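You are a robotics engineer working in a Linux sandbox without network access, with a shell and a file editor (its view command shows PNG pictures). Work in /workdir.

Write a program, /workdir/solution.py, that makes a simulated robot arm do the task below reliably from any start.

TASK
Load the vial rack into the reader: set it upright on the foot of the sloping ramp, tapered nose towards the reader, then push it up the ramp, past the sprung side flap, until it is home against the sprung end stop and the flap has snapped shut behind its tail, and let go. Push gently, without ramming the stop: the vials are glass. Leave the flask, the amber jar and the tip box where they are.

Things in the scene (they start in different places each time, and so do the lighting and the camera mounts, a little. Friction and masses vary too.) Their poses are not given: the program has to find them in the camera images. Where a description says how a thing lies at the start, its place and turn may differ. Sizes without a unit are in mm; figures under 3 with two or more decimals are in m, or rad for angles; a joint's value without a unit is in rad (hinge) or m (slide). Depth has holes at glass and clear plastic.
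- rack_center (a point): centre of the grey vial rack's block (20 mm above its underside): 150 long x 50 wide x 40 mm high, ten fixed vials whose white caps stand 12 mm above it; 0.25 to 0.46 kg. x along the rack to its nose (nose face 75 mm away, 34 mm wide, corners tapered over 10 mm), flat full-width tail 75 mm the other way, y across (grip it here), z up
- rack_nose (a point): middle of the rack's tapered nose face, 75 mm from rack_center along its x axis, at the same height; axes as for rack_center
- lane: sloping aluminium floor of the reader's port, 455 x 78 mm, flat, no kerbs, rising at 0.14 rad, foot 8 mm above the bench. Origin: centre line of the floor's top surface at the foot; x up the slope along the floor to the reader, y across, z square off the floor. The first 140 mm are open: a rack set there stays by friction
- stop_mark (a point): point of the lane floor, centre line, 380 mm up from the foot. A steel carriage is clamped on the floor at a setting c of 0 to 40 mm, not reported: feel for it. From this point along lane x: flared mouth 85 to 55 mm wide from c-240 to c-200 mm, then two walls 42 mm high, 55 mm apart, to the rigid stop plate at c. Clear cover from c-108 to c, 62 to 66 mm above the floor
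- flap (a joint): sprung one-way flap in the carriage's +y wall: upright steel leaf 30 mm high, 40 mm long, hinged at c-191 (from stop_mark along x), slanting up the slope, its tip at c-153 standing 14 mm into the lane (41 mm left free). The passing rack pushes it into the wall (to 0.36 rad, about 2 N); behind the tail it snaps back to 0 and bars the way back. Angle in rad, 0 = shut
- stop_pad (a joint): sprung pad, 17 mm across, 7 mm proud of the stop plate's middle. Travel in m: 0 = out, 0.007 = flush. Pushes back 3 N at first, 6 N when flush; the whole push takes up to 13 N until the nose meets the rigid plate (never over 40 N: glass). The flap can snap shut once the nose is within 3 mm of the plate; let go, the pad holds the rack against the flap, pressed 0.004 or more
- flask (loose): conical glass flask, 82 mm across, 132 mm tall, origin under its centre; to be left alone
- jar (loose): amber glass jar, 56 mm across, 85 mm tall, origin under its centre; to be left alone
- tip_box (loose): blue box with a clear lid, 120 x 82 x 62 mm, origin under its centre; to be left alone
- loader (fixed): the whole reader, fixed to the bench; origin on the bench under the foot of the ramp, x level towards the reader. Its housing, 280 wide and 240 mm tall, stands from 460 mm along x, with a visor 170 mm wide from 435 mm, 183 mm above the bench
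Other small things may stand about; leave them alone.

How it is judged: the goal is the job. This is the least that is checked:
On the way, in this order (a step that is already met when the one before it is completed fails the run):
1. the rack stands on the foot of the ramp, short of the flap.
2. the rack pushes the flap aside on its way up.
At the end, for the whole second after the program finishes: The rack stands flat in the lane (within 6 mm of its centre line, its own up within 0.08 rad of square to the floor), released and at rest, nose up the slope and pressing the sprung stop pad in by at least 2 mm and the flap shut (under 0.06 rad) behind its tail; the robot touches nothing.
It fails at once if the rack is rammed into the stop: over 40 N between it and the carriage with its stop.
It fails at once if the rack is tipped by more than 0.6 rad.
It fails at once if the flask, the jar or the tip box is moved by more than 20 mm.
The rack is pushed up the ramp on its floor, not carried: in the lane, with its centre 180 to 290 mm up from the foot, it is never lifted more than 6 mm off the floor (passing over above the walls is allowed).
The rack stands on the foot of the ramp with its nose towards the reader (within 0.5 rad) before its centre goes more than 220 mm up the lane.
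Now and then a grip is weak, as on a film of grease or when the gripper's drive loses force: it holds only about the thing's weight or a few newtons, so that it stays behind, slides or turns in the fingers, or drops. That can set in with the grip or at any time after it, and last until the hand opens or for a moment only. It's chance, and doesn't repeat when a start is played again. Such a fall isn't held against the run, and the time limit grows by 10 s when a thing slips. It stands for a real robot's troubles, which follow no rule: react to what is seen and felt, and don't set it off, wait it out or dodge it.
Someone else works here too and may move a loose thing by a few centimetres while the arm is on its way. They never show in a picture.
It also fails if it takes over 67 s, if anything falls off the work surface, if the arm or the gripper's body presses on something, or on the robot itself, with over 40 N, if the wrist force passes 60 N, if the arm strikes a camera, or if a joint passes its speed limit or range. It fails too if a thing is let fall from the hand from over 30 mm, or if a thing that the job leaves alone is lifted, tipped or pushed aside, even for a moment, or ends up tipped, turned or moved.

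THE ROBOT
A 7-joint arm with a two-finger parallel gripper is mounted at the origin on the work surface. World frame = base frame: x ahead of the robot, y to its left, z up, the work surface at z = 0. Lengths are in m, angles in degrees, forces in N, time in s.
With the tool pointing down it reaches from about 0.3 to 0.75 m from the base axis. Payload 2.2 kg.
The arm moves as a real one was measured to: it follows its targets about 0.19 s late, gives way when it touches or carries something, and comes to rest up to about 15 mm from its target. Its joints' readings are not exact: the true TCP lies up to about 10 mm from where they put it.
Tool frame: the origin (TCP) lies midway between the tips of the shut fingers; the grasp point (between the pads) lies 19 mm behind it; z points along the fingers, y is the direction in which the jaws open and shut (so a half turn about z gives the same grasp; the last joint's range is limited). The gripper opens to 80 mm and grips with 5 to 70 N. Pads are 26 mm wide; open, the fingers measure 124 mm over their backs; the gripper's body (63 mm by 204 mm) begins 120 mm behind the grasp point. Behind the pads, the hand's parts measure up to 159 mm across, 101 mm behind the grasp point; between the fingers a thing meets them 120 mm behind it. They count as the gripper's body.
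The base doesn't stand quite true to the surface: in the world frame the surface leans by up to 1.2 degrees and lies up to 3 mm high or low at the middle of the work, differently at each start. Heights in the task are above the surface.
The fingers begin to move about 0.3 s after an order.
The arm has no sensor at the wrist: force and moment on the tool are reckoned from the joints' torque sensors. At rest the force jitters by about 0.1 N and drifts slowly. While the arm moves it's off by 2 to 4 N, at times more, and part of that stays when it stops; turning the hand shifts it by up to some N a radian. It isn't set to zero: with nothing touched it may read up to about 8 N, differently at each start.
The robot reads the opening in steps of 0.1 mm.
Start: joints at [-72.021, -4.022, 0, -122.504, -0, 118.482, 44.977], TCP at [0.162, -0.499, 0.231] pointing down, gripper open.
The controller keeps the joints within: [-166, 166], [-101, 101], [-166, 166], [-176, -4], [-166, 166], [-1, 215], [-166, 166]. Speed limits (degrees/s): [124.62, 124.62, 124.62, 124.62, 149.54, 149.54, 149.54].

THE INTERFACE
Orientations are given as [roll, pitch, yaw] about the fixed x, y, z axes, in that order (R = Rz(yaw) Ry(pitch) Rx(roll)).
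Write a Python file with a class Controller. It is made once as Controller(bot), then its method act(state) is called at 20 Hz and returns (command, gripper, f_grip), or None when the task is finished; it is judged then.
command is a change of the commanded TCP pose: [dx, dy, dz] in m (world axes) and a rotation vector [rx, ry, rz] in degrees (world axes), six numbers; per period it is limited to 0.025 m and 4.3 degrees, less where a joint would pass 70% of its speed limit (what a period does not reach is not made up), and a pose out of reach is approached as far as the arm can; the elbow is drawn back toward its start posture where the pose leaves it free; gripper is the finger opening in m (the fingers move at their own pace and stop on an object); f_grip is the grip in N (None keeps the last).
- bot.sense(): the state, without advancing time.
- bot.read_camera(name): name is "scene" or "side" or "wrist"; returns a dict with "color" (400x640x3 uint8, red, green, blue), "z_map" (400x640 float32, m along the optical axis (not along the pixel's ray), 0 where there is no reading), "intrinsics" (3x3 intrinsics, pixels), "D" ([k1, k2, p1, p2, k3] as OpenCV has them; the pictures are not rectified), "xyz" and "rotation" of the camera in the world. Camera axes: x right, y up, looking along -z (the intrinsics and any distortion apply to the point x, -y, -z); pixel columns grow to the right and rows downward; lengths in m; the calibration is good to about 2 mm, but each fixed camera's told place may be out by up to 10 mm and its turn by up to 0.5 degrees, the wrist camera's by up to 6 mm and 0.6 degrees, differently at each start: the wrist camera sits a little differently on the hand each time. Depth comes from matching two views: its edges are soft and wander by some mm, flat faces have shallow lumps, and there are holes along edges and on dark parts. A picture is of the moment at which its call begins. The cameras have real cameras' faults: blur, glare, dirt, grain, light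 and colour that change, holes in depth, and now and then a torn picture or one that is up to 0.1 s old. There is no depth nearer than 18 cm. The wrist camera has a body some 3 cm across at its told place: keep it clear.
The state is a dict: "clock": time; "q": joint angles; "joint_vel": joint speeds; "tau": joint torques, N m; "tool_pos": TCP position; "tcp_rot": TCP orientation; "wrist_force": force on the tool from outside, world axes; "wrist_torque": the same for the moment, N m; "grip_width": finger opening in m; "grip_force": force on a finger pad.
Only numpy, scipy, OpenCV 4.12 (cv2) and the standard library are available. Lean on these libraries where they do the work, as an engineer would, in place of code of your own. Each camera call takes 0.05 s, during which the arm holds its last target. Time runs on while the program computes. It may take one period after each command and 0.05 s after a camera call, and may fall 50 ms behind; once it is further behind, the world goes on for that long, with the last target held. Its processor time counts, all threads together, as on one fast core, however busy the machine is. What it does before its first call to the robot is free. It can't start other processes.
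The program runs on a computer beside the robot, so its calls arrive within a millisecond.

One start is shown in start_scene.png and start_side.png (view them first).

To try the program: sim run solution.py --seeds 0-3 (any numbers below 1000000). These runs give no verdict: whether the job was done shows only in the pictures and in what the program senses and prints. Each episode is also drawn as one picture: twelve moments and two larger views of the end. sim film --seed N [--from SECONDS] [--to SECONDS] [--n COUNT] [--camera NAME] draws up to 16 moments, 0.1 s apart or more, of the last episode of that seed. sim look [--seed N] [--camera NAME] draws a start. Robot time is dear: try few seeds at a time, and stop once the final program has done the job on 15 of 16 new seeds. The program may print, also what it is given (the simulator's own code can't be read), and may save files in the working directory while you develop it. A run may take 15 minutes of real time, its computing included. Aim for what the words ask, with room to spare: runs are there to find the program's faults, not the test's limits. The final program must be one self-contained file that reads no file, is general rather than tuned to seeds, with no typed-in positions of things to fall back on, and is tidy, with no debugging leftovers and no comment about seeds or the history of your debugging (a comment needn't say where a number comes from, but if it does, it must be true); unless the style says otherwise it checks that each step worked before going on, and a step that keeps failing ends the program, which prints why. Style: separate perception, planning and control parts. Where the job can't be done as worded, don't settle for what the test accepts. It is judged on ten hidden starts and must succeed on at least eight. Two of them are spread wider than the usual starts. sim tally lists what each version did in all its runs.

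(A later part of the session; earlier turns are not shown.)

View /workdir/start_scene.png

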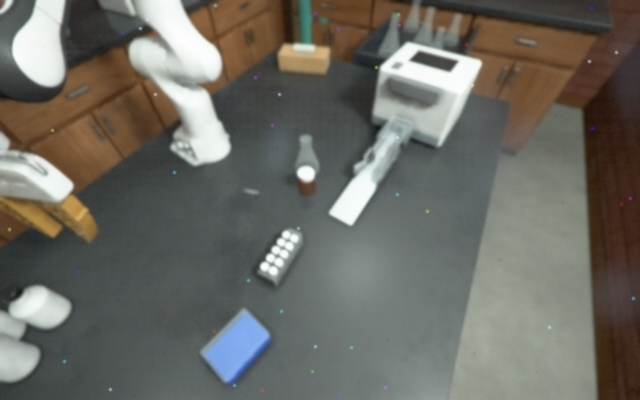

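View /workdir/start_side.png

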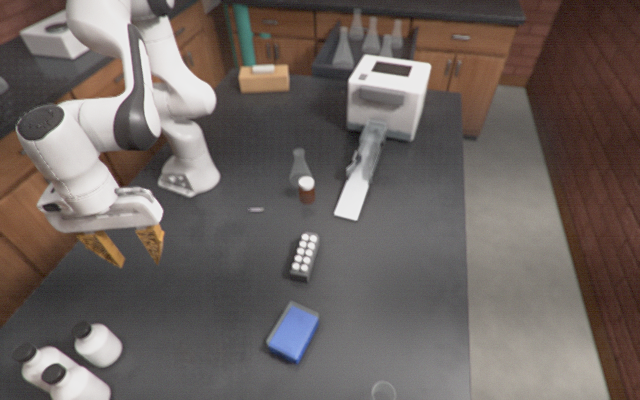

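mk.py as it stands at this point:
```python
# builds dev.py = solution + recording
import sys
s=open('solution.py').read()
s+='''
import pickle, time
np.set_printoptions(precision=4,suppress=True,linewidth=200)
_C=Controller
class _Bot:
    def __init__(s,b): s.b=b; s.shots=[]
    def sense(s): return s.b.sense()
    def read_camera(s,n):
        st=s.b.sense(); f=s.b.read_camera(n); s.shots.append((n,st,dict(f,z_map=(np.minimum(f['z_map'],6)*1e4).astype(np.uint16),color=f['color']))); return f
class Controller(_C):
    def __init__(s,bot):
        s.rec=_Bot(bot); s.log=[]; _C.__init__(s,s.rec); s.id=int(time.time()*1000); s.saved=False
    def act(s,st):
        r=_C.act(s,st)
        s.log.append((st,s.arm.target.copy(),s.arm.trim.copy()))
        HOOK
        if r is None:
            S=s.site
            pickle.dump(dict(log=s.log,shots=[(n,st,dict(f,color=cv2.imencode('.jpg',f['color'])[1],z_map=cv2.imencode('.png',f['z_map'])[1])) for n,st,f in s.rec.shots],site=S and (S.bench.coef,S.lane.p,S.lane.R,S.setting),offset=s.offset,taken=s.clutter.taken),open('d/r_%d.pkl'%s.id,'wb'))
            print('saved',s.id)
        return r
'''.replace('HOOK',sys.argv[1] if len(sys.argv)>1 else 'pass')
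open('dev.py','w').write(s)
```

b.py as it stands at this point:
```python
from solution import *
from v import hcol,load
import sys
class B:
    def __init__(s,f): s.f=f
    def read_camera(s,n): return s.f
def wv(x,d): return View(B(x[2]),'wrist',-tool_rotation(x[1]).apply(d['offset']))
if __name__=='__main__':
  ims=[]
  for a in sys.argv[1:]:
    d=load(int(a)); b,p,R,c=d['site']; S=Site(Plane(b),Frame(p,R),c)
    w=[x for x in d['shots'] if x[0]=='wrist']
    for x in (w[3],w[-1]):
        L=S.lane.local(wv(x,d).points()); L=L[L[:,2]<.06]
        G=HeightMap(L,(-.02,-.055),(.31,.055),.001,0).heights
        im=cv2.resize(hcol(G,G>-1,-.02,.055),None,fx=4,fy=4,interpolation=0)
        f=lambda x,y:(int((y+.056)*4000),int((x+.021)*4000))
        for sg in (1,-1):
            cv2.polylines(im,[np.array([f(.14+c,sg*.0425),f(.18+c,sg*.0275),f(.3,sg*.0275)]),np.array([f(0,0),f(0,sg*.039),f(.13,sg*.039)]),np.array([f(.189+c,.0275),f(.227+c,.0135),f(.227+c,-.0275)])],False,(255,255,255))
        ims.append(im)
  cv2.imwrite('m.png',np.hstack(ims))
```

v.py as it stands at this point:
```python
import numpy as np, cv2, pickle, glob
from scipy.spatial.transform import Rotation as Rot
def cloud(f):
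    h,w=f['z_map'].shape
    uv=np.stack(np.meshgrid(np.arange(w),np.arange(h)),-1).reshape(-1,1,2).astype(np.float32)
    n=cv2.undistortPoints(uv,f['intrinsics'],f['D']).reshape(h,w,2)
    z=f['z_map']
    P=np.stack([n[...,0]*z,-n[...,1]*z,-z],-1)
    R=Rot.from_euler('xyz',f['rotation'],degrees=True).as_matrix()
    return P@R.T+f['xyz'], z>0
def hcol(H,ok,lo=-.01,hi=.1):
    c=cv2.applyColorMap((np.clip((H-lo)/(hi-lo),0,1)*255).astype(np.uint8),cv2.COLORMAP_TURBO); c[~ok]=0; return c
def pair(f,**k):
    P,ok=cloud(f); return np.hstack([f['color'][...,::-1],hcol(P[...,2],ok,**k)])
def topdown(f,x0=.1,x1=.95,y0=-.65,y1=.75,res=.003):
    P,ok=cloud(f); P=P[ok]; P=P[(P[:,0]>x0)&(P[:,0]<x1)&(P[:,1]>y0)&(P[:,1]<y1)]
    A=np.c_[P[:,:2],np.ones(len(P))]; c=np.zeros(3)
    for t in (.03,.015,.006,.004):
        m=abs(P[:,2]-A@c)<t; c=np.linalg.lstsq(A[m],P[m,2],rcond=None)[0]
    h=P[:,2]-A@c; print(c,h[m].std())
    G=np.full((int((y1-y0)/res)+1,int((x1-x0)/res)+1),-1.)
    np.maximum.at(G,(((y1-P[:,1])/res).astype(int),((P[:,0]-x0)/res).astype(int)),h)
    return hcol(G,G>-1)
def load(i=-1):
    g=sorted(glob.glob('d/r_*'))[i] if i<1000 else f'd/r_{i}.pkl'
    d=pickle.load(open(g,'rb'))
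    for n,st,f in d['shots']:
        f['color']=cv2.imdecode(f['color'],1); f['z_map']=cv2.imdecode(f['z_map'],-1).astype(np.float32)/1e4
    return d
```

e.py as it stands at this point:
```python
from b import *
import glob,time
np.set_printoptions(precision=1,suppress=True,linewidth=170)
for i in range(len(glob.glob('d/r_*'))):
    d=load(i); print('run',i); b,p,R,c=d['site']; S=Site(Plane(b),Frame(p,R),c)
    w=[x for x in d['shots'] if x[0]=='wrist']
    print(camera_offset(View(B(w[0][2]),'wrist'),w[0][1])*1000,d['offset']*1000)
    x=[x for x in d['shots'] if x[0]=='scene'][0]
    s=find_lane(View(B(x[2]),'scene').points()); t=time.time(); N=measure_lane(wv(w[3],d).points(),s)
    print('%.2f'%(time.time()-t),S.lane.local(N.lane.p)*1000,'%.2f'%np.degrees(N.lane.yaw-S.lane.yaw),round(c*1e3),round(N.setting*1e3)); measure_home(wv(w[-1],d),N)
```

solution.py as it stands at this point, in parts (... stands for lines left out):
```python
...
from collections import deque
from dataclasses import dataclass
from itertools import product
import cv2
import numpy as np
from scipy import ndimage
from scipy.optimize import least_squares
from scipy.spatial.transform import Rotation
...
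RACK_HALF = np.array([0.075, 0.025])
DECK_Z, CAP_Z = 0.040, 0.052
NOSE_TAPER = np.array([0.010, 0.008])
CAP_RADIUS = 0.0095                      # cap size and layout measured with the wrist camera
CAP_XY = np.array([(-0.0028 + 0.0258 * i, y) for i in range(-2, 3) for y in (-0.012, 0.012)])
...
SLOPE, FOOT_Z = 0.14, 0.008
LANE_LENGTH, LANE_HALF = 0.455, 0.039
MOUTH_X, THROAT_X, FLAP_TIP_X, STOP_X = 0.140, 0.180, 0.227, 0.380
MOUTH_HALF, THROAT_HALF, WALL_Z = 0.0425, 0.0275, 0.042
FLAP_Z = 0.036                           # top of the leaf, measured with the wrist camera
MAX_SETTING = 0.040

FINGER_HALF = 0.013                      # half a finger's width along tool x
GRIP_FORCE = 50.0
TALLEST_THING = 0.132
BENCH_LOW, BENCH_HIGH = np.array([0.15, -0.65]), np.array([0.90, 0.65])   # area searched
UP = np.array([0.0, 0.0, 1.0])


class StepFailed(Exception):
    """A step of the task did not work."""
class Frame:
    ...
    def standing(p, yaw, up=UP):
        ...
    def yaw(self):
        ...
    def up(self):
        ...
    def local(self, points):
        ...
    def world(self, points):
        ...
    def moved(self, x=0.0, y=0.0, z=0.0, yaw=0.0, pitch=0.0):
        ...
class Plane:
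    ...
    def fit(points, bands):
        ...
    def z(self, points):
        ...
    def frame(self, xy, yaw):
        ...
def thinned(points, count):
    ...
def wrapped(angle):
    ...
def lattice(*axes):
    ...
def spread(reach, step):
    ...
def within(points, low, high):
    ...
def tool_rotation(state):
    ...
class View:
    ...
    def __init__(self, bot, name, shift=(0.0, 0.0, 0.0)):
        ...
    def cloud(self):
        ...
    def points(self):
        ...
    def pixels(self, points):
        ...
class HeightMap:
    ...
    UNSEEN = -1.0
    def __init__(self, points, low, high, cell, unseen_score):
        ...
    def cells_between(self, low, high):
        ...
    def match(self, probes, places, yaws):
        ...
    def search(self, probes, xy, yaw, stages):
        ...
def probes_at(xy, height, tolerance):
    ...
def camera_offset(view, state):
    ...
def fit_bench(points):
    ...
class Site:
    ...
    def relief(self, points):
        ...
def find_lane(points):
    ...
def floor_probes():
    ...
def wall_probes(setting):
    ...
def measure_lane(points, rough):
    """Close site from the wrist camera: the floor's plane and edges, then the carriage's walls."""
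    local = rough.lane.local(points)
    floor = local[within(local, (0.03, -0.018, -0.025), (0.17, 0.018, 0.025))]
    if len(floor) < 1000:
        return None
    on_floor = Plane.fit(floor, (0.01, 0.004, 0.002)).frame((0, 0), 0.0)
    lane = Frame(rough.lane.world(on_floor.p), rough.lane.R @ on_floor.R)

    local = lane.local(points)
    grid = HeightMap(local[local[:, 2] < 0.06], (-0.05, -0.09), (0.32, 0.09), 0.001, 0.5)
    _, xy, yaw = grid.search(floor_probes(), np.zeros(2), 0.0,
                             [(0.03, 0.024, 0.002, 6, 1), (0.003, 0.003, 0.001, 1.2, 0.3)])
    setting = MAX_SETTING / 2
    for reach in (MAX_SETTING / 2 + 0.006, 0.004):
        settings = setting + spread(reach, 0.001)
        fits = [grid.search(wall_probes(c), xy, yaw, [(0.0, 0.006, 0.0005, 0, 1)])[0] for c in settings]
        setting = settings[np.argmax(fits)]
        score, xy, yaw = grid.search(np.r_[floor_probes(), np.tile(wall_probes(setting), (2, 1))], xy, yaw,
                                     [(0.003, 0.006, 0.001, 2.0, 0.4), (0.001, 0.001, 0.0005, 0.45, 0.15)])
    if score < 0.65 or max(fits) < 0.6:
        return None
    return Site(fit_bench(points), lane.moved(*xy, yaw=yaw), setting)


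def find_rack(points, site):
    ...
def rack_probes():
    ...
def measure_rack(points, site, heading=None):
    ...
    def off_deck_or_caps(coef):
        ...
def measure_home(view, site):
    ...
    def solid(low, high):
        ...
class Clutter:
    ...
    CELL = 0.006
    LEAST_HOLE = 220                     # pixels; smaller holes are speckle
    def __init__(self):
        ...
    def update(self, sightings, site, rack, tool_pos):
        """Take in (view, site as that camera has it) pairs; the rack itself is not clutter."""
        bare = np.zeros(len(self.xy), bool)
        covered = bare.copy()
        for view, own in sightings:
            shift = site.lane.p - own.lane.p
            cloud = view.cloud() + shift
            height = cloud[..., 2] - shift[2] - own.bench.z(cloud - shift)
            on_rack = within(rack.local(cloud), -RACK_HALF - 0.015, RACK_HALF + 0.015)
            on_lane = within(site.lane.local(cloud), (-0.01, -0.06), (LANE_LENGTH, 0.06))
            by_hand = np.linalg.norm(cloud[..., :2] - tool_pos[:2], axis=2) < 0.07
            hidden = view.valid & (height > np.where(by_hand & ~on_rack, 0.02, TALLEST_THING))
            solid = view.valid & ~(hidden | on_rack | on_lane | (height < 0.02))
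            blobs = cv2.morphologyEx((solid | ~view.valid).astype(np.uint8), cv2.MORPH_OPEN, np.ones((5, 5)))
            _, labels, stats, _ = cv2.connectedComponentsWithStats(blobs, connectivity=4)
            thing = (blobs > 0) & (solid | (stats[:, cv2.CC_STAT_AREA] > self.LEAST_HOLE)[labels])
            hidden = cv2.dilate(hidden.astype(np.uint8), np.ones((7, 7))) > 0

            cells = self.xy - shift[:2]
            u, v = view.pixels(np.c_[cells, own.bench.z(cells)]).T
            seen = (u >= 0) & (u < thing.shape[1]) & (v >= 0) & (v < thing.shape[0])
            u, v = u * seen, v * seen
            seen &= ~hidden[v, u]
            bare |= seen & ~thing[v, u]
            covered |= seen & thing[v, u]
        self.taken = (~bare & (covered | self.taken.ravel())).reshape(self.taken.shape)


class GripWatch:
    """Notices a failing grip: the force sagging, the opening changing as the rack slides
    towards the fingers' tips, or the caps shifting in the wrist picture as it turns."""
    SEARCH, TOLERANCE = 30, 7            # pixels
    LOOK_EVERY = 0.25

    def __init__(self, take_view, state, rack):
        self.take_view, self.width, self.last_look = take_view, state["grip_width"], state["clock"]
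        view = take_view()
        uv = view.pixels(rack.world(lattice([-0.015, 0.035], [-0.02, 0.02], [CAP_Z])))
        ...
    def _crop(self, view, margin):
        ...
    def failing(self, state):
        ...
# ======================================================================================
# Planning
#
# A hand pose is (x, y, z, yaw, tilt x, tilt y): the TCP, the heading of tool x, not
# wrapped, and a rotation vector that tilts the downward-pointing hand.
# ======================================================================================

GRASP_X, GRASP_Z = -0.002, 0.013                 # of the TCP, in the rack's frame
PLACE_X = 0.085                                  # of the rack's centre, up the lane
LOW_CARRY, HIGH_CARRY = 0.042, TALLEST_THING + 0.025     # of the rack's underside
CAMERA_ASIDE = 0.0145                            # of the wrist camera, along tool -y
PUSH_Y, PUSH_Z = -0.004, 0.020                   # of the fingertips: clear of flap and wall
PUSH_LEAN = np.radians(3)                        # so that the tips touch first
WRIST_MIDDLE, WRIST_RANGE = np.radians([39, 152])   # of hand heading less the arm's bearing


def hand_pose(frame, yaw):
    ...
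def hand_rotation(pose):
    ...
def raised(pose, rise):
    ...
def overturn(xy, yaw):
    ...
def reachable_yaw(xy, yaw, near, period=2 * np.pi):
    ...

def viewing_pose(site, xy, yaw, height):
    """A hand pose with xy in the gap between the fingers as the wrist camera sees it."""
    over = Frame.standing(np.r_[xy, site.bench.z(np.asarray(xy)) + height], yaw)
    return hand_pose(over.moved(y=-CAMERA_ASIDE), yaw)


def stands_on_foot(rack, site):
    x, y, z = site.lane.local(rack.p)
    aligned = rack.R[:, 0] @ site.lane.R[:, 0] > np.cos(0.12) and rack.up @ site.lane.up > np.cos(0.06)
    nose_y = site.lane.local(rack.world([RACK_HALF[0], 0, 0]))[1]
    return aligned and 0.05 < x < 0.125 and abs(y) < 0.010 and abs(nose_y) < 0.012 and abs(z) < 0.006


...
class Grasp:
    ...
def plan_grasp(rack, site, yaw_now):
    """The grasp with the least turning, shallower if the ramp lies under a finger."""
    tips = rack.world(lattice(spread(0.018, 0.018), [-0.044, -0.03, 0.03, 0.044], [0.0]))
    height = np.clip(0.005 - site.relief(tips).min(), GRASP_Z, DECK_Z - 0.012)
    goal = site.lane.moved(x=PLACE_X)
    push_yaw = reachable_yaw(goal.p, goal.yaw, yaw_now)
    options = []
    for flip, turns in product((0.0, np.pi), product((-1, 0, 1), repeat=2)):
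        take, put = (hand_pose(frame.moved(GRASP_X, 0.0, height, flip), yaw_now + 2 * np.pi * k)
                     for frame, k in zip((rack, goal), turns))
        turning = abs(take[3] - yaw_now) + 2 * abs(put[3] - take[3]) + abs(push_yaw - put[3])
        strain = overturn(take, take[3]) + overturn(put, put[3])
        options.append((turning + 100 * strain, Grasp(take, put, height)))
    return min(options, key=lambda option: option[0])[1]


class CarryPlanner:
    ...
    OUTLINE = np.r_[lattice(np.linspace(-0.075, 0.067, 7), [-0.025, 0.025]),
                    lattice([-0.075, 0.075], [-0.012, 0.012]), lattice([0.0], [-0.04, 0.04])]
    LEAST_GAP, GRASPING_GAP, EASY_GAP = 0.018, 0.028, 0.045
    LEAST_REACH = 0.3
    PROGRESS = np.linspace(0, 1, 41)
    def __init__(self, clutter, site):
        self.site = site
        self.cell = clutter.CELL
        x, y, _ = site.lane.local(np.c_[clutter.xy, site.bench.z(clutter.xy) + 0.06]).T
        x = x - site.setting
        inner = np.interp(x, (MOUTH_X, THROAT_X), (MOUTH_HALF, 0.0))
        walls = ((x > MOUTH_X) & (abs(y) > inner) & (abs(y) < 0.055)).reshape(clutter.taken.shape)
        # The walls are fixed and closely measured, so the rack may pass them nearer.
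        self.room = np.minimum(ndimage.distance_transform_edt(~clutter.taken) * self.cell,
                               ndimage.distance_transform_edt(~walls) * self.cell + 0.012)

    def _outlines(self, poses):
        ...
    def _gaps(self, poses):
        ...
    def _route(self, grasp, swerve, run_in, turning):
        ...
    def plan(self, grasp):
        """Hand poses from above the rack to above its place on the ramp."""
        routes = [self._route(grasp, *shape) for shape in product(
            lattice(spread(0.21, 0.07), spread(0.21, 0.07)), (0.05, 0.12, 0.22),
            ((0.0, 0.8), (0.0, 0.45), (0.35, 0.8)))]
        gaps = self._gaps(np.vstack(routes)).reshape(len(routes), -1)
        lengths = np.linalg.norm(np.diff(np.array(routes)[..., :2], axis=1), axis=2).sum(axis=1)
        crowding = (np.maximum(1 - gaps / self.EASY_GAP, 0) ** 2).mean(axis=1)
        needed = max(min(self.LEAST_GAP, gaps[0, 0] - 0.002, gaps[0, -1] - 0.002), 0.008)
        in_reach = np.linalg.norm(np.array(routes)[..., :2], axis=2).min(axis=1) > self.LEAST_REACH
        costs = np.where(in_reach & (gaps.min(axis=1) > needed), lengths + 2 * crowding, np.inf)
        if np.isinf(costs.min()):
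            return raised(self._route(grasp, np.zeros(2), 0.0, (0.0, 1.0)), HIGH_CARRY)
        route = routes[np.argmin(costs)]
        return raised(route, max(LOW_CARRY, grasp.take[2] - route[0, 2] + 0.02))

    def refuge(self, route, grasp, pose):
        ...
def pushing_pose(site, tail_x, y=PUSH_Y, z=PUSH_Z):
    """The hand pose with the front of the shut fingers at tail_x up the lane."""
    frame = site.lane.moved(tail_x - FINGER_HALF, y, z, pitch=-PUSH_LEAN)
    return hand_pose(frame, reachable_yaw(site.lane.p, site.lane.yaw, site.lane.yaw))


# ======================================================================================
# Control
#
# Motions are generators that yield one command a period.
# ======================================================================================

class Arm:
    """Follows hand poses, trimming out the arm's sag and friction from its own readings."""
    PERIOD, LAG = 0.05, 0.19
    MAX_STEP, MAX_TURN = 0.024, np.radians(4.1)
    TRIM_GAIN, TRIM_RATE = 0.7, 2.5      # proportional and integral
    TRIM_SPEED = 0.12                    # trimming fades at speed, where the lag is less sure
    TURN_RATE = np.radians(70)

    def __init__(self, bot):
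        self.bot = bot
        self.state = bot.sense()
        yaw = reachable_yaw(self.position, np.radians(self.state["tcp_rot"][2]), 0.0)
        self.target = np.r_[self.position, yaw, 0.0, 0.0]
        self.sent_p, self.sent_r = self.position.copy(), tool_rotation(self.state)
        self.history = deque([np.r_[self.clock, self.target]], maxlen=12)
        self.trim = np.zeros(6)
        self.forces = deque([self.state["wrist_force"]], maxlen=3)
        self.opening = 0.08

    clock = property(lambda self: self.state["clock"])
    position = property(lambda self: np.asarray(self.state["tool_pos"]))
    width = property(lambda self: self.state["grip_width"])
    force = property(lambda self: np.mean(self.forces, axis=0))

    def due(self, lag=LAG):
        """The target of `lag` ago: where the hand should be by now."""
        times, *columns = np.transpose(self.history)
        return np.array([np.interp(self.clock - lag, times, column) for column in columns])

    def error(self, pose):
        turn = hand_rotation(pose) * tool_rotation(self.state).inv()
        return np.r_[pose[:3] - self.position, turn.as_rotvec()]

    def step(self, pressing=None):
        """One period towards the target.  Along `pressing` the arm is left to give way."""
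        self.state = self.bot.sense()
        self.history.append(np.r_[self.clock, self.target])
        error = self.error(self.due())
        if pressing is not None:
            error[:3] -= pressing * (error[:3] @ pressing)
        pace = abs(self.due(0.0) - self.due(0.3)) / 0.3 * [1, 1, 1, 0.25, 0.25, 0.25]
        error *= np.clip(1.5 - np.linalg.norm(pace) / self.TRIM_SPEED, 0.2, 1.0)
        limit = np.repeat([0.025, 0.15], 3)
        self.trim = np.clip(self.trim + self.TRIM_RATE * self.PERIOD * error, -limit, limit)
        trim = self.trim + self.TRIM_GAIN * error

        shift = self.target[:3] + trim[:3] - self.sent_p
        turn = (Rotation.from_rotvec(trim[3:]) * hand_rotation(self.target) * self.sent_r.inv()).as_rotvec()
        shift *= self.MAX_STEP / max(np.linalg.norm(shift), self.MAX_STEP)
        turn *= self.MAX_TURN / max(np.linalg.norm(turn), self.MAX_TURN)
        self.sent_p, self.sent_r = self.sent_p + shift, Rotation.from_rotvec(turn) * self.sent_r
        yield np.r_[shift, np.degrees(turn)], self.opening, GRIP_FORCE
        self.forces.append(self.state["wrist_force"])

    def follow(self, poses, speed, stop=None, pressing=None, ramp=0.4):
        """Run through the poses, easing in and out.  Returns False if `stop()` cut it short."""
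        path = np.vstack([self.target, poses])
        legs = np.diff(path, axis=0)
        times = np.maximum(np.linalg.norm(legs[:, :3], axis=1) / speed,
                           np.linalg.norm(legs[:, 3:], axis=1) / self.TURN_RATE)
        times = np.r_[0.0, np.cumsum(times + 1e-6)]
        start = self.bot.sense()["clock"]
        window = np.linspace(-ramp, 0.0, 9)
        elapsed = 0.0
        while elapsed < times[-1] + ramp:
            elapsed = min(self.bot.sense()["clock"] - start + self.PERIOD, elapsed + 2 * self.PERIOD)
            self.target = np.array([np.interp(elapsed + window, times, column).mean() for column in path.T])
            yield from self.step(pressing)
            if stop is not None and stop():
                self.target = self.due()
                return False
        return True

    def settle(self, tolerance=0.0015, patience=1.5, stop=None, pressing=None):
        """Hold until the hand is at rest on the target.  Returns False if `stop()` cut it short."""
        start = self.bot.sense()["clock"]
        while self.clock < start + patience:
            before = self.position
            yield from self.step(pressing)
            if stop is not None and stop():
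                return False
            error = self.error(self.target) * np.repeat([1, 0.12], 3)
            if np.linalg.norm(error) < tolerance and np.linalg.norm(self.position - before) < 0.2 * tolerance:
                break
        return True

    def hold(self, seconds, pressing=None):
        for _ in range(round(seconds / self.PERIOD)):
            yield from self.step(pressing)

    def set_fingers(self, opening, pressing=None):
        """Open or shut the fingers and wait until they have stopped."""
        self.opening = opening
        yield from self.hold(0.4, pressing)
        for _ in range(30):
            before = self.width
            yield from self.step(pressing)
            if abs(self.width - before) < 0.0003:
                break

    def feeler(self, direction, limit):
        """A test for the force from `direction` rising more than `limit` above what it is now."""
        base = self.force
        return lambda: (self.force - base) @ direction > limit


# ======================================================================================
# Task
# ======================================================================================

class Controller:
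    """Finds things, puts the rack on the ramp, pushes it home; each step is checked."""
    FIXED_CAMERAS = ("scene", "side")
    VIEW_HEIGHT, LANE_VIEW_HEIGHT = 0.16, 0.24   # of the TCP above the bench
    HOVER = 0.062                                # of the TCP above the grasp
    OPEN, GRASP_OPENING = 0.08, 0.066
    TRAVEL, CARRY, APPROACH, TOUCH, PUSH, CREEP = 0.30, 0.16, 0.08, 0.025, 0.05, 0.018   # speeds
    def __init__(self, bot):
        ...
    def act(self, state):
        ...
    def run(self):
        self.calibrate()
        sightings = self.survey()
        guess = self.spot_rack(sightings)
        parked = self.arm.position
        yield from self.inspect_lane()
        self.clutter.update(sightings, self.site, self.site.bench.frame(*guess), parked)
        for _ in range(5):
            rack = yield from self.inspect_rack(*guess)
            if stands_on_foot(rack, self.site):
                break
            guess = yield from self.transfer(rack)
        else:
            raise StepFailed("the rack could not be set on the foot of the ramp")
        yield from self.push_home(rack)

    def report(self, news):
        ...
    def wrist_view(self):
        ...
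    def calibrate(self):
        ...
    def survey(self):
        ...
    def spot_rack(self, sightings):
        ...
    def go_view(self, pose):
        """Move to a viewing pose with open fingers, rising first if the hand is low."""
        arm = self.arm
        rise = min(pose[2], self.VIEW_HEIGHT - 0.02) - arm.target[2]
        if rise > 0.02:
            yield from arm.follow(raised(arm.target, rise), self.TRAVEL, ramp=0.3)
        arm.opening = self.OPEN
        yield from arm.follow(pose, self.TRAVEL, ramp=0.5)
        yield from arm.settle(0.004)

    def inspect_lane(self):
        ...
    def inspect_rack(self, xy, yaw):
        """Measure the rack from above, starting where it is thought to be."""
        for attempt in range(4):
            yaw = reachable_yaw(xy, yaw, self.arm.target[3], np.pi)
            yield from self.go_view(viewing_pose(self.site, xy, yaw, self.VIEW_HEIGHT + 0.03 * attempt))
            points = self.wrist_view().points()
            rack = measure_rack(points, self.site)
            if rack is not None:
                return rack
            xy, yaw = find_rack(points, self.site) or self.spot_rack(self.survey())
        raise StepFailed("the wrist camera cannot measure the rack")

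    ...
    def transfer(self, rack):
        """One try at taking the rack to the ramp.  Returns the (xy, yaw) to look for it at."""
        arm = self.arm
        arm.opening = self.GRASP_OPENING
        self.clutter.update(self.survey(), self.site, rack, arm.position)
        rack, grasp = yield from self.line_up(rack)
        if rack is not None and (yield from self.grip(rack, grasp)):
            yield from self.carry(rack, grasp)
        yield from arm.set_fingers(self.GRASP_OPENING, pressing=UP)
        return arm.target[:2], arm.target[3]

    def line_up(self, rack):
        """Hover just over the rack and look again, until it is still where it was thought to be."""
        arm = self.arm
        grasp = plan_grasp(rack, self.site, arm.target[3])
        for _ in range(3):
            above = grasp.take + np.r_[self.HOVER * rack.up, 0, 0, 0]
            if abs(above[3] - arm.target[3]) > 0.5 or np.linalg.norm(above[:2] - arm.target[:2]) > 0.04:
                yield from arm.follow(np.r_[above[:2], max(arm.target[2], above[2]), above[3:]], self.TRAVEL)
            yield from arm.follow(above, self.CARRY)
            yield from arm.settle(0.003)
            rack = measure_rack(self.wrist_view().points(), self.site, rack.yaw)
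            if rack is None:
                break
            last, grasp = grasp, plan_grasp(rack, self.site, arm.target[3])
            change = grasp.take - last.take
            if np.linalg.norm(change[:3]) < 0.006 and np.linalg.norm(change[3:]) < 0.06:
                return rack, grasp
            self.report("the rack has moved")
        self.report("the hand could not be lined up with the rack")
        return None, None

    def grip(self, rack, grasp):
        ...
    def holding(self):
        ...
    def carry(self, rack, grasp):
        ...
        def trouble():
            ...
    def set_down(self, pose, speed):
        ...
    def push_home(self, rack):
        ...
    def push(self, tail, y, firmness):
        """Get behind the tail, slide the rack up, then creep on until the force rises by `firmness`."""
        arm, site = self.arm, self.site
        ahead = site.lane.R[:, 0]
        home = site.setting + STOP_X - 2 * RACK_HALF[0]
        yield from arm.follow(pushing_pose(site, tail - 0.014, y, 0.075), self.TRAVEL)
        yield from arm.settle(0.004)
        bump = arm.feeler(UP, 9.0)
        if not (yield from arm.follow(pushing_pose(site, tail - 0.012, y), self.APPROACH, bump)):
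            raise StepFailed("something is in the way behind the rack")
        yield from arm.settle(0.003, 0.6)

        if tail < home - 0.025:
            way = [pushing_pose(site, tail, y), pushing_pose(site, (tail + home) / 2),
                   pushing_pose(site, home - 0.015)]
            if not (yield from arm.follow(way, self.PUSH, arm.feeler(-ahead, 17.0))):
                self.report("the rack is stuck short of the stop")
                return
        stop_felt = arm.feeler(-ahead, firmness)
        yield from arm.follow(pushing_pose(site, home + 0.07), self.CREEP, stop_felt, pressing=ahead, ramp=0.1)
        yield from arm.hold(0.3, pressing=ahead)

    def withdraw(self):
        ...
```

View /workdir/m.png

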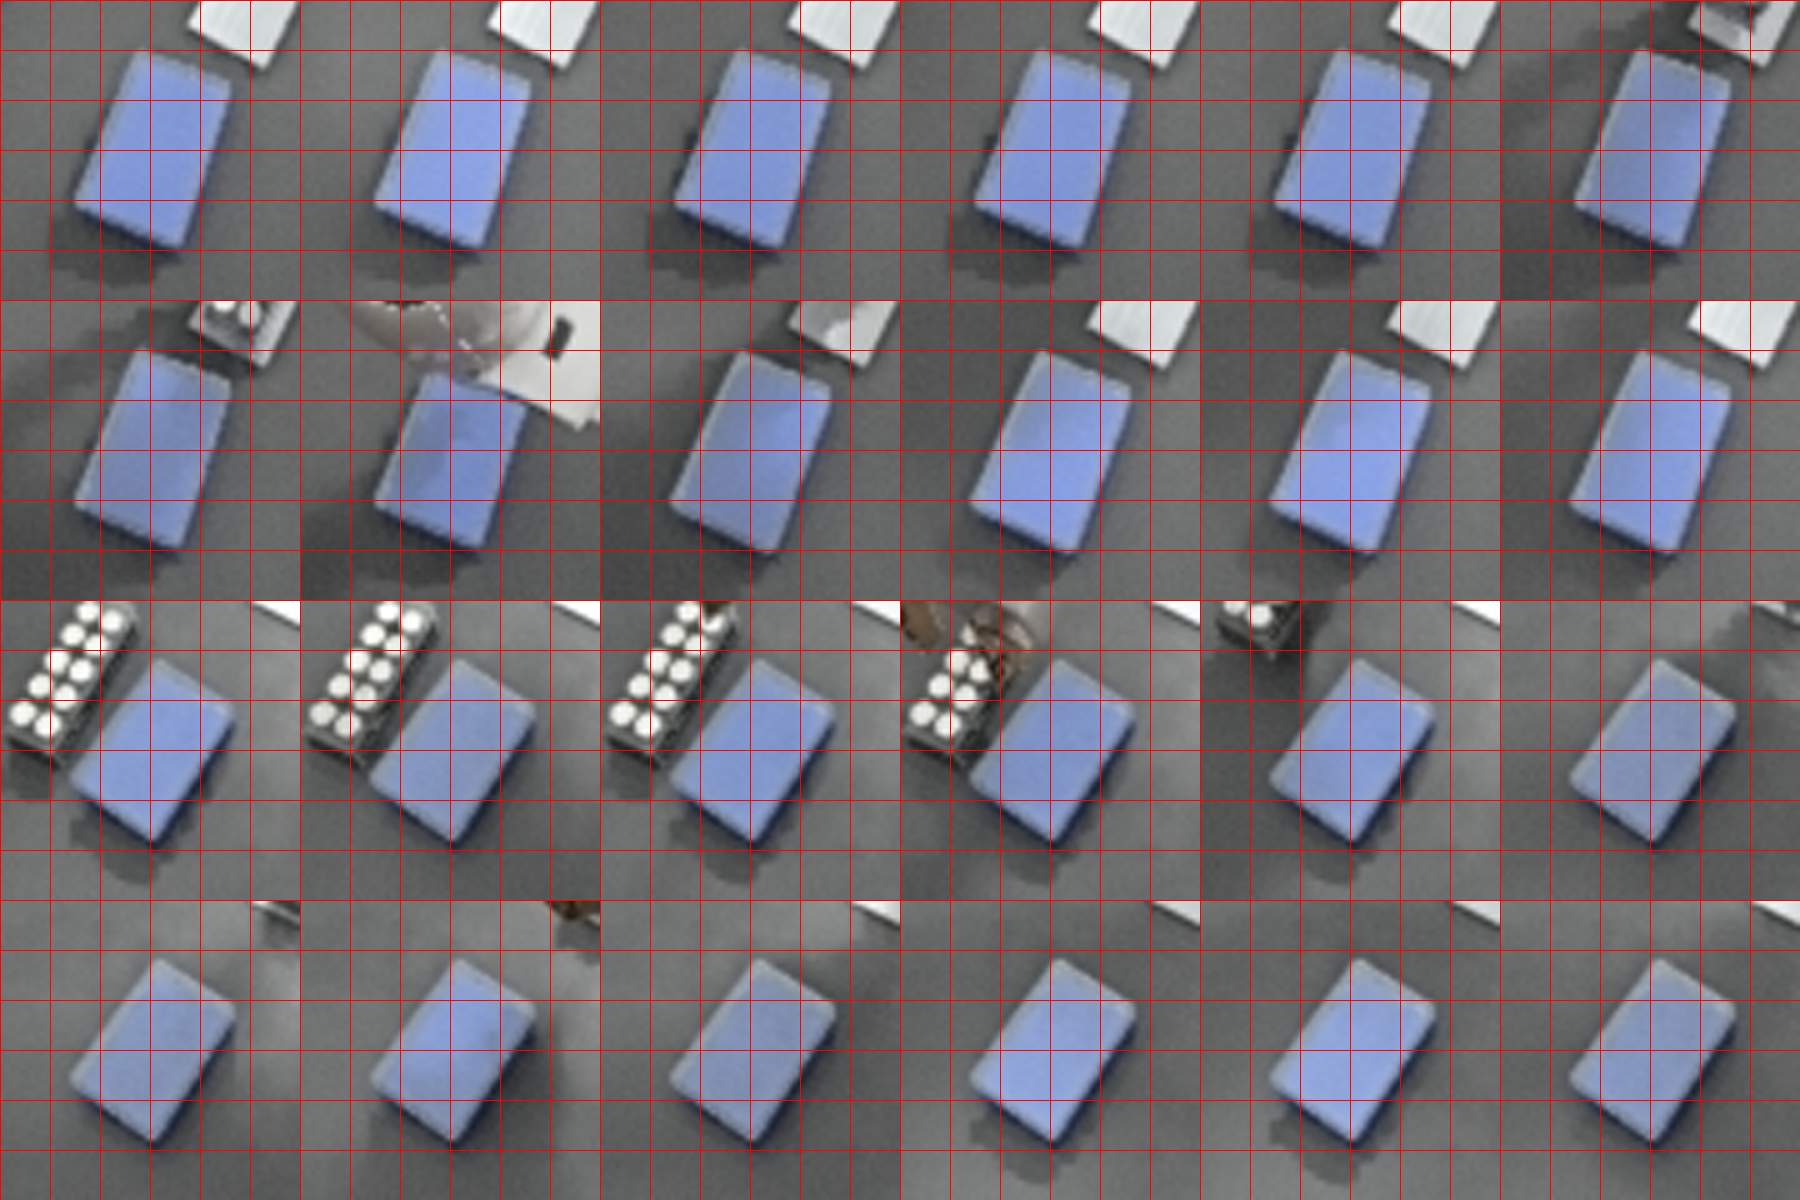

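```bash
cd /workdir; python3 - <<'E'
s=open('solution.py').read()
def rep(a,b):
    global s
    assert s.count(a)==1,(a,s.count(a)); s=s.replace(a,b)
rep('''.reshape(self.taken.shape)


class GripWatch''','''.reshape(self.taken.shape)

    def room(self):
        """Each cell's distance from the nearest thing."""
        return ndimage.distance_transform_edt(~self.taken) * self.CELL

    def spots(self, bench):
        """The taken cells as points on the bench."""
        xy = self.xy[self.taken.ravel()]
        return np.c_[xy, bench.z(xy)]


class GripWatch''')
rep("ndimage.distance_transform_edt(~clutter.taken) * self.cell,\n                               ","clutter.room(), ")
rep('''GRASP_X, GRASP_Z = -0.002, 0.013                 # of the TCP, in the rack's frame
PLACE_X = 0.085                                  # of the rack's centre, up the lane
LOW_CARRY, HIGH_CARRY = 0.042, TALLEST_THING + 0.025     # of the rack's underside
''','''GRASP_X = -0.002                                 # of the TCP, in the rack's frame
PLACE_X = 0.085                                  # of the rack's centre, up the lane
PUSHER_ROOM = 0.063                              # needed behind the tail to lower the fingers
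HIGH_CARRY = TALLEST_THING + 0.025               # of the rack's underside
''')
a=s.index("def stands_on_foot"); b=s.index("    push_yaw = reachable_yaw(goal.p")
s=s[:a]+'''def least_place(site, clutter):
    """How far up the lane the rack's centre must be for the fingers to fit in behind its tail.

    It is kept low enough for the nose to stay in the flared mouth.
    """
    spots = site.lane.local(clutter.spots(site.bench))
    nearest = spots[within(spots, (-0.15, -0.045), (0.01, 0.045)), 0].max(initial=-0.15)
    return np.clip(nearest + PUSHER_ROOM + RACK_HALF[0], 0.06, 0.1 + 0.6 * site.setting)


def stands_on_foot(rack, site, clutter):
    x, y, z = site.lane.local(rack.p)
    nose_y = site.lane.local(rack.world([RACK_HALF[0], 0, 0]))[1]
    aligned = rack.R[:, 0] @ site.lane.R[:, 0] > np.cos(0.12) and rack.up @ site.lane.up > np.cos(0.06)
    centred = abs(y) < 0.010 and abs(nose_y) < 0.012 and abs(z) < 0.006
    return aligned and centred and least_place(site, clutter) - 0.010 < x < 0.135


@dataclass
class Grasp:
    """Hand poses for taking and setting down the rack, the TCP's height on it, the opening."""
    take: np.ndarray
    put: np.ndarray
    height: float
    opening: float


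def plan_grasp(rack, site, clutter, yaw_now):
    """The grasp with the least turning.

    The fingers thicken upwards, so with a thing close beside the rack they open less and
    reach less deep.  They also stay above the ramp if it lies under them.
    """
    spots = rack.local(clutter.spots(site.bench))
    beside = abs(spots[abs(spots[:, 0] - GRASP_X) < 0.035, 1]).min(initial=1.0)
    opening = np.interp(beside, (0.065, 0.085), (0.061, 0.068))
    tips = rack.world(lattice(spread(0.018, 0.018), [-0.044, -0.03, 0.03, 0.044], [0.0]))
    height = np.clip(0.005 - site.relief(tips).min(),
                     np.interp(beside, (0.06, 0.08), (0.019, 0.013)), DECK_Z - 0.012)
    goal = site.lane.moved(x=max(PLACE_X, least_place(site, clutter)))
'''+s[b:]
rep("Grasp(take, put, height)","Grasp(take, put, height, opening)")
rep('''        return raised(route, max(LOW_CARRY, grasp.take[2] - route[0, 2] + 0.02))
''','''        over_ramp = grasp.put[2] - route[-1, 2] + RACK_HALF[0] * SLOPE + 0.013
        return raised(route, max(over_ramp, grasp.take[2] - route[0, 2] + 0.02))
''')
rep("    OPEN, GRASP_OPENING = 0.08, 0.066\n","")
rep("arm.opening = self.OPEN","arm.opening = FULL_OPENING")
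rep("self.opening = 0.08","self.opening = FULL_OPENING")
rep("GRIP_FORCE = 50.0\n","FULL_OPENING, GRIP_FORCE = 0.08, 50.0\n")
rep("stands_on_foot(rack, self.site)","stands_on_foot(rack, self.site, self.clutter)")
rep('''        arm.opening = self.GRASP_OPENING
''','')
rep('''        if rack is not None and (yield from self.grip(rack, grasp)):
            yield from self.carry(rack, grasp)
        yield from arm.set_fingers(self.GRASP_OPENING, pressing=UP)
''','''        if rack is not None:
            if (yield from self.grip(rack, grasp)):
                yield from self.carry(rack, grasp)
            yield from arm.set_fingers(grasp.opening, pressing=UP)
''')
s=s.replace("plan_grasp(rack, self.site, arm.target[3])","plan_grasp(rack, self.site, self.clutter, arm.target[3])")
rep('''            above = grasp.take + np.r_''','''            arm.opening = grasp.opening
            above = grasp.take + np.r_''')
rep("tail - 0.014, y, 0.075","tail - 0.008, y, 0.08")
rep("pushing_pose(site, tail - 0.012, y)","pushing_pose(site, tail - 0.008, y)")
rep("        yield from arm.settle(0.004)\n        bump = arm.feeler(UP, 9.0)","        yield from arm.settle(0.003)\n        bump = arm.feeler(UP, 9.0)")
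open('solution.py','w').write(s)
E
python3 mk.py; python3 - <<'E'
s=open('/workdir/dev.py').read()
s=s.replace("        yield from self.push_home(rack)","        print('placed',self.site.lane.local(rack.p),'least',least_place(self.site,self.clutter))\n        yield from self.push_home(rack)")
s=s.replace("    goal = site.lane.moved(x=max","    print('beside %.3f %.3f %.3f'%(beside,opening,height))\n    goal = site.lane.moved(x=max")
open('/workdir/dev.py','w').write(s)
E
for s in 114 106 110; do sim run dev.py --seeds $s; done; sim tally | tail -2
```

```text
seed 114: ran (35.46 s, 0.46 s of it while the program computed)
  peaks (forces smoothed over 0.04 s; joint_speed as a share of its limit): {'wrist_N': 13.14, 'joint_speed': 0.31}
  printed:
      4.5 s  lane measured, carriage set at 23 mm
    beside 0.194 0.068 0.013
    beside 0.192 0.068 0.013
    placed [ 0.1124  0.0009 -0.0012] least 0.11380000000000001
     20.6 s  the rack stands on the foot of the ramp
     34.0 s  the rack is home and the flap is shut
    saved 1799222484893
seed 114 drawn, picture: /workdir/pics/film_34_114.png
1 run
seed 106: ran (45.95 s, 0.55 s of it while the program computed)
  peaks (forces smoothed over 0.04 s; joint_speed as a share of its limit): {'wrist_N': 12.83, 'joint_speed': 0.29}
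  printed:
      4.5 s  lane measured, carriage set at 39 mm
    beside 0.057 0.061 0.019
    beside 0.055 0.061 0.019
     14.0 s  the grip is failing
    beside 1.000 0.068 0.013
    beside 1.000 0.068 0.013
    placed [ 0.0832  0.0006 -0.0015] least 0.06
     30.0 s  the rack stands on the foot of the ramp
     44.4 s  the rack is home and the flap is shut
    saved 1799222550222
seed 106 drawn, picture: /workdir/pics/film_35_106.png
1 run
seed 110: ran (34.53 s, 0.38 s of it while the program computed)
  peaks (forces smoothed over 0.04 s; joint_speed as a share of its limit): {'wrist_N': 13.42, 'joint_speed': 0.31}
  printed:
      4.5 s  lane measured, carriage set at 15 mm
    beside 0.142 0.068 0.013
    beside 0.141 0.068 0.013
    placed [ 0.0886  0.0007 -0.0011] least 0.09082528585695786
     19.4 s  the rack stands on the foot of the ramp
     33.1 s  the rack is home and the flap is shut
    saved 1799222635769
seed 110 drawn, picture: /workdir/pics/film_36_110.png
1 run
version 10, dev.py: 3 runs, on seeds 106,110,114; peak wrist force 13 N, highest fall 0 mm, largest shift of a thing to be left alone 0 mm
The program as it stands hasn't run.
```

```bash
cd /workdir; python3 b.py 1799222635769 1799222550222; python3 -c "
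from v import *
d=load(1799222550222)
for st,t,tr in d['log']:
    if 10.5<st['clock']<14.6: print('%.2f %.4f %.1f |'%(st['clock'],st['grip_width'],st['grip_force']),end=' ')
"
```

View /workdir/m.png

```text
10.53 0.0610 0.0 | 10.57 0.0610 0.0 | 10.62 0.0610 0.0 | 10.68 0.0610 0.0 | 10.72 0.0610 0.0 | 10.78 0.0610 0.0 | 10.82 0.0610 0.0 | 10.88 0.0610 0.0 | 10.93 0.0610 0.0 | 10.97 0.0610 0.0 | 11.03 0.0610 0.0 | 11.07 0.0610 0.0 | 11.12 0.0588 0.0 | 11.18 0.0548 0.2 | 11.22 0.0502 0.2 | 11.28 0.0478 50.0 | 11.32 0.0478 50.0 | 11.61 0.0478 50.0 | 11.71 0.0478 50.0 | 11.76 0.0478 50.0 | 11.81 0.0478 50.0 | 11.86 0.0478 50.0 | 11.91 0.0478 50.0 | 12.01 0.0478 50.0 | 12.06 0.0478 50.0 | 12.11 0.0478 50.0 | 12.16 0.0478 50.0 | 12.21 0.0478 50.0 | 12.31 0.0478 50.0 | 12.36 0.0478 50.0 | 12.41 0.0478 50.0 | 12.46 0.0478 50.0 | 12.51 0.0478 50.0 | 12.61 0.0478 50.0 | 12.66 0.0478 50.0 | 12.71 0.0478 50.0 | 12.76 0.0478 50.0 | 12.81 0.0478 50.0 | 12.91 0.0478 50.0 | 12.96 0.0478 50.0 | 13.01 0.0478 50.0 | 13.06 0.0478 50.0 | 13.11 0.0478 50.0 | 13.21 0.0478 50.0 | 13.26 0.0478 50.0 | 13.31 0.0478 50.0 | 13.36 0.0478 50.0 | 13.41 0.0478 50.0 | 13.51 0.0478 50.0 | 13.56 0.0478 50.0 | 13.61 0.0478 50.0 | 13.66 0.0478 50.0 | 13.71 0.0478 50.0 | 13.81 0.0478 50.0 | 13.86 0.0478 50.0 | 13.91 0.0472 50.3 | 13.96 0.0476 32.1 | 14.01 0.0468 50.0 | 14.06 0.0468 50.0 | 14.11 0.0468 50.0 | 14.16 0.0468 50.0 | 14.21 0.0468 50.0 | 14.26 0.0468 50.0 | 14.31 0.0468 50.0 | 14.36 0.0468 50.0 | 14.41 0.0468 50.0 | 14.46 0.0468 50.0 | 14.51 0.0468 50.0 | 14.56 0.0468 50.0 |
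```

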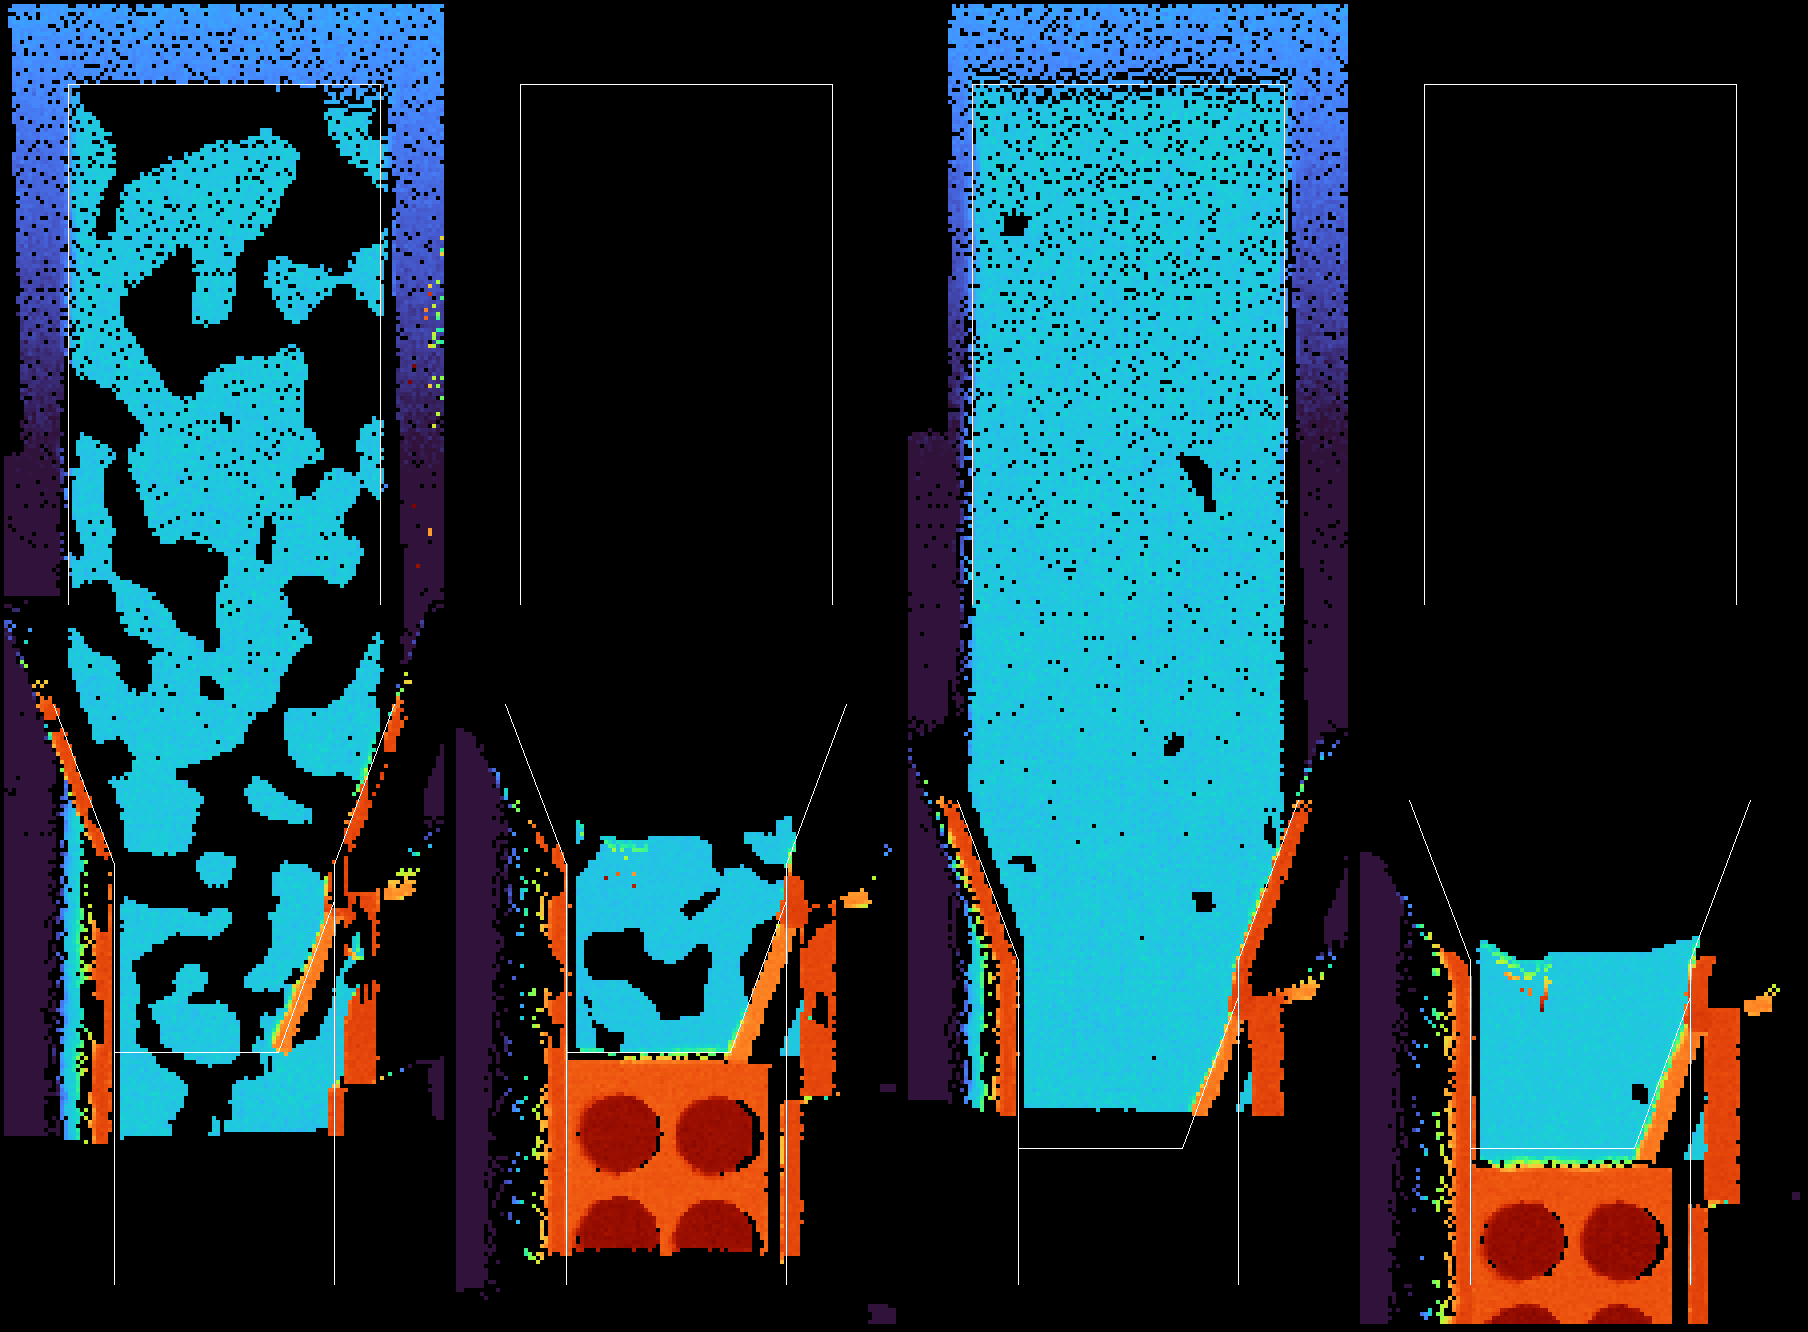

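```bash
cd /workdir; python3 - <<'E'
s=open('solution.py').read()
def rep(a,b):
    global s
    assert s.count(a)==1,(a,s.count(a)); s=s.replace(a,b)
rep('''rough.lane.R @ on_floor.R)

''','''rough.lane.R @ on_floor.R)
    # Glare can hide the foot's edge, so the foot is placed by its height above the bench.
    bench = fit_bench(points)
    lane = lane.moved(x=(FOOT_Z - lane.p[2] + bench.z(lane.p)) / np.sin(SLOPE))

''')
rep("[(0.03, 0.024, 0.002, 6, 1), (0.003, 0.003, 0.001, 1.2, 0.3)]","[(0.0, 0.024, 0.002, 6, 1), (0.0, 0.003, 0.001, 1.2, 0.3)]")
rep("[(0.003, 0.006, 0.001, 2.0, 0.4), (0.001, 0.001, 0.0005, 0.45, 0.15)]","[(0.0, 0.006, 0.001, 2.0, 0.4), (0.0, 0.001, 0.0005, 0.45, 0.15)]")
rep("Site(fit_bench(points), lane.moved","Site(bench, lane.moved")
rep("MAX_SETTING / 2 + 0.006","MAX_SETTING / 2 + 0.008")
open('solution.py','w').write(s)
open('soldbg.py','w').write(s.replace("    if score < 0.65 or","    print('%.2f %.2f'%(score,max(fits)))\n    if score < 0.65 or"))
E
cat > e.py <<'E'
from b import *
from soldbg import measure_lane
import glob,time
np.set_printoptions(precision=1,suppress=True,linewidth=170)
for i in range(len(glob.glob('d/r_*'))):
    d=load(i); print('run',i); b,p,R,c=d['site']; S=Site(Plane(b),Frame(p,R),c)
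    w=[x for x in d['shots'] if x[0]=='wrist']
    for n in ('scene','side'):
      x=[x for x in d['shots'] if x[0]==n][0]
      s=find_lane(View(B(x[2]),n).points()); N=measure_lane(wv(w[3],d).points(),s)
      t,f=measure_home(wv(w[-1],d),N)
      print(S.lane.local(N.lane.p)*1000,'%.2f'%np.degrees(N.lane.yaw-S.lane.yaw),round(c*1e3),round(N.setting*1e3),'%.4f'%(t-N.setting),f,'|')
E
python3 e.py | tr '\n' ' ' | sed 's/run/\n/g'
```

```text

 0 0.81 0.87 [ 1.9 -1.1  0.1] 0.26 25 24 0.2297 True | 0.80 0.86 [ 2.7 -0.7 -0. ] 0.15 25 23 0.2299 True | 
 1 0.83 0.89 [2.2 0.6 0. ] -0.15 27 26 0.2298 True | 0.83 0.89 [2.1 0.2 0. ] 0.12 27 26 0.2299 True | 
 2 0.81 0.86 [1.1 0.6 0. ] -0.10 33 32 0.2300 True | 0.80 0.85 [ 2.2  0.6 -0. ] -0.25 33 31 0.2299 True | 
 3 0.81 0.87 [0.3 0.5 0. ] -0.15 37 37 0.2314 True | 0.82 0.87 [0.5 0.7 0. ] -0.18 37 38 0.2302 True | 
 4 0.80 0.87 [ 0.5 -3.6  0.1] 1.15 11 12 0.2297 True | 0.76 0.81 [0.9 1.9 0. ] -0.10 11 5 0.2362 True | 
 5 0.82 0.88 [-0.7 -0.   0. ] -0.00 20 20 0.2301 True | 0.81 0.88 [-0.5  0.2  0. ] -0.09 20 20 0.2299 True | 
 6 0.83 0.89 [ 3.3 -0.8  0. ] 0.34 8 4 0.2300 True | 0.83 0.89 [ 2.4 -0.6 -0. ] 0.27 8 5 0.2299 True | 
 7 0.78 0.88 [ 4.3 -1.8  0. ] 0.55 19 15 0.2287 True | 0.78 0.86 [ 2.8 -0.3  0.1] 0.09 19 17 0.2282 True | 
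 8 0.83 0.89 [0.1 0.  0. ] -0.10 24 24 0.2302 True | 0.80 0.86 [ 0.9  0.7 -0.1] -0.23 24 21 0.2324 True | 
 9 0.81 0.88 [ 0.2 -0.5  0. ] 0.05 3 3 0.2286 True | 0.81 0.88 [ 1.   0.2 -0. ] -0.16 3 2 0.2289 True | 
 10 0.80 0.88 [ 1.1 -1.   0. ] 0.20 26 25 0.2294 True | 0.79 0.87 [ 0.6 -1.1  0.1] 0.24 26 26 0.2289 True | 
 11 0.77 0.83 [-0.9 -3.   0. ] 0.20 14 21 0.2318 True | 0.78 0.86 [ 0.3 -2.2 -0.1] 0.04 14 20 0.2317 True | 
 12 0.81 0.86 [-0.4  0.   0. ] -0.05 23 23 0.2290 True | 0.81 0.86 [-0.7  0.3  0.1] -0.23 23 24 0.2283 True | 
 13 0.79 0.83 [2.8 1.2 0. ] -0.41 39 36 0.2307 True | 0.78 0.83 [2.6 0.7 0.1] -0.12 39 35 0.2318 True | 
 14 0.73 0.78 [4.7 0.6 0. ] -0.10 15 10 0.2280 True | 0.73 0.77 [4.1 0.3 0.1] 0.08 15 11 0.2275 True |
```

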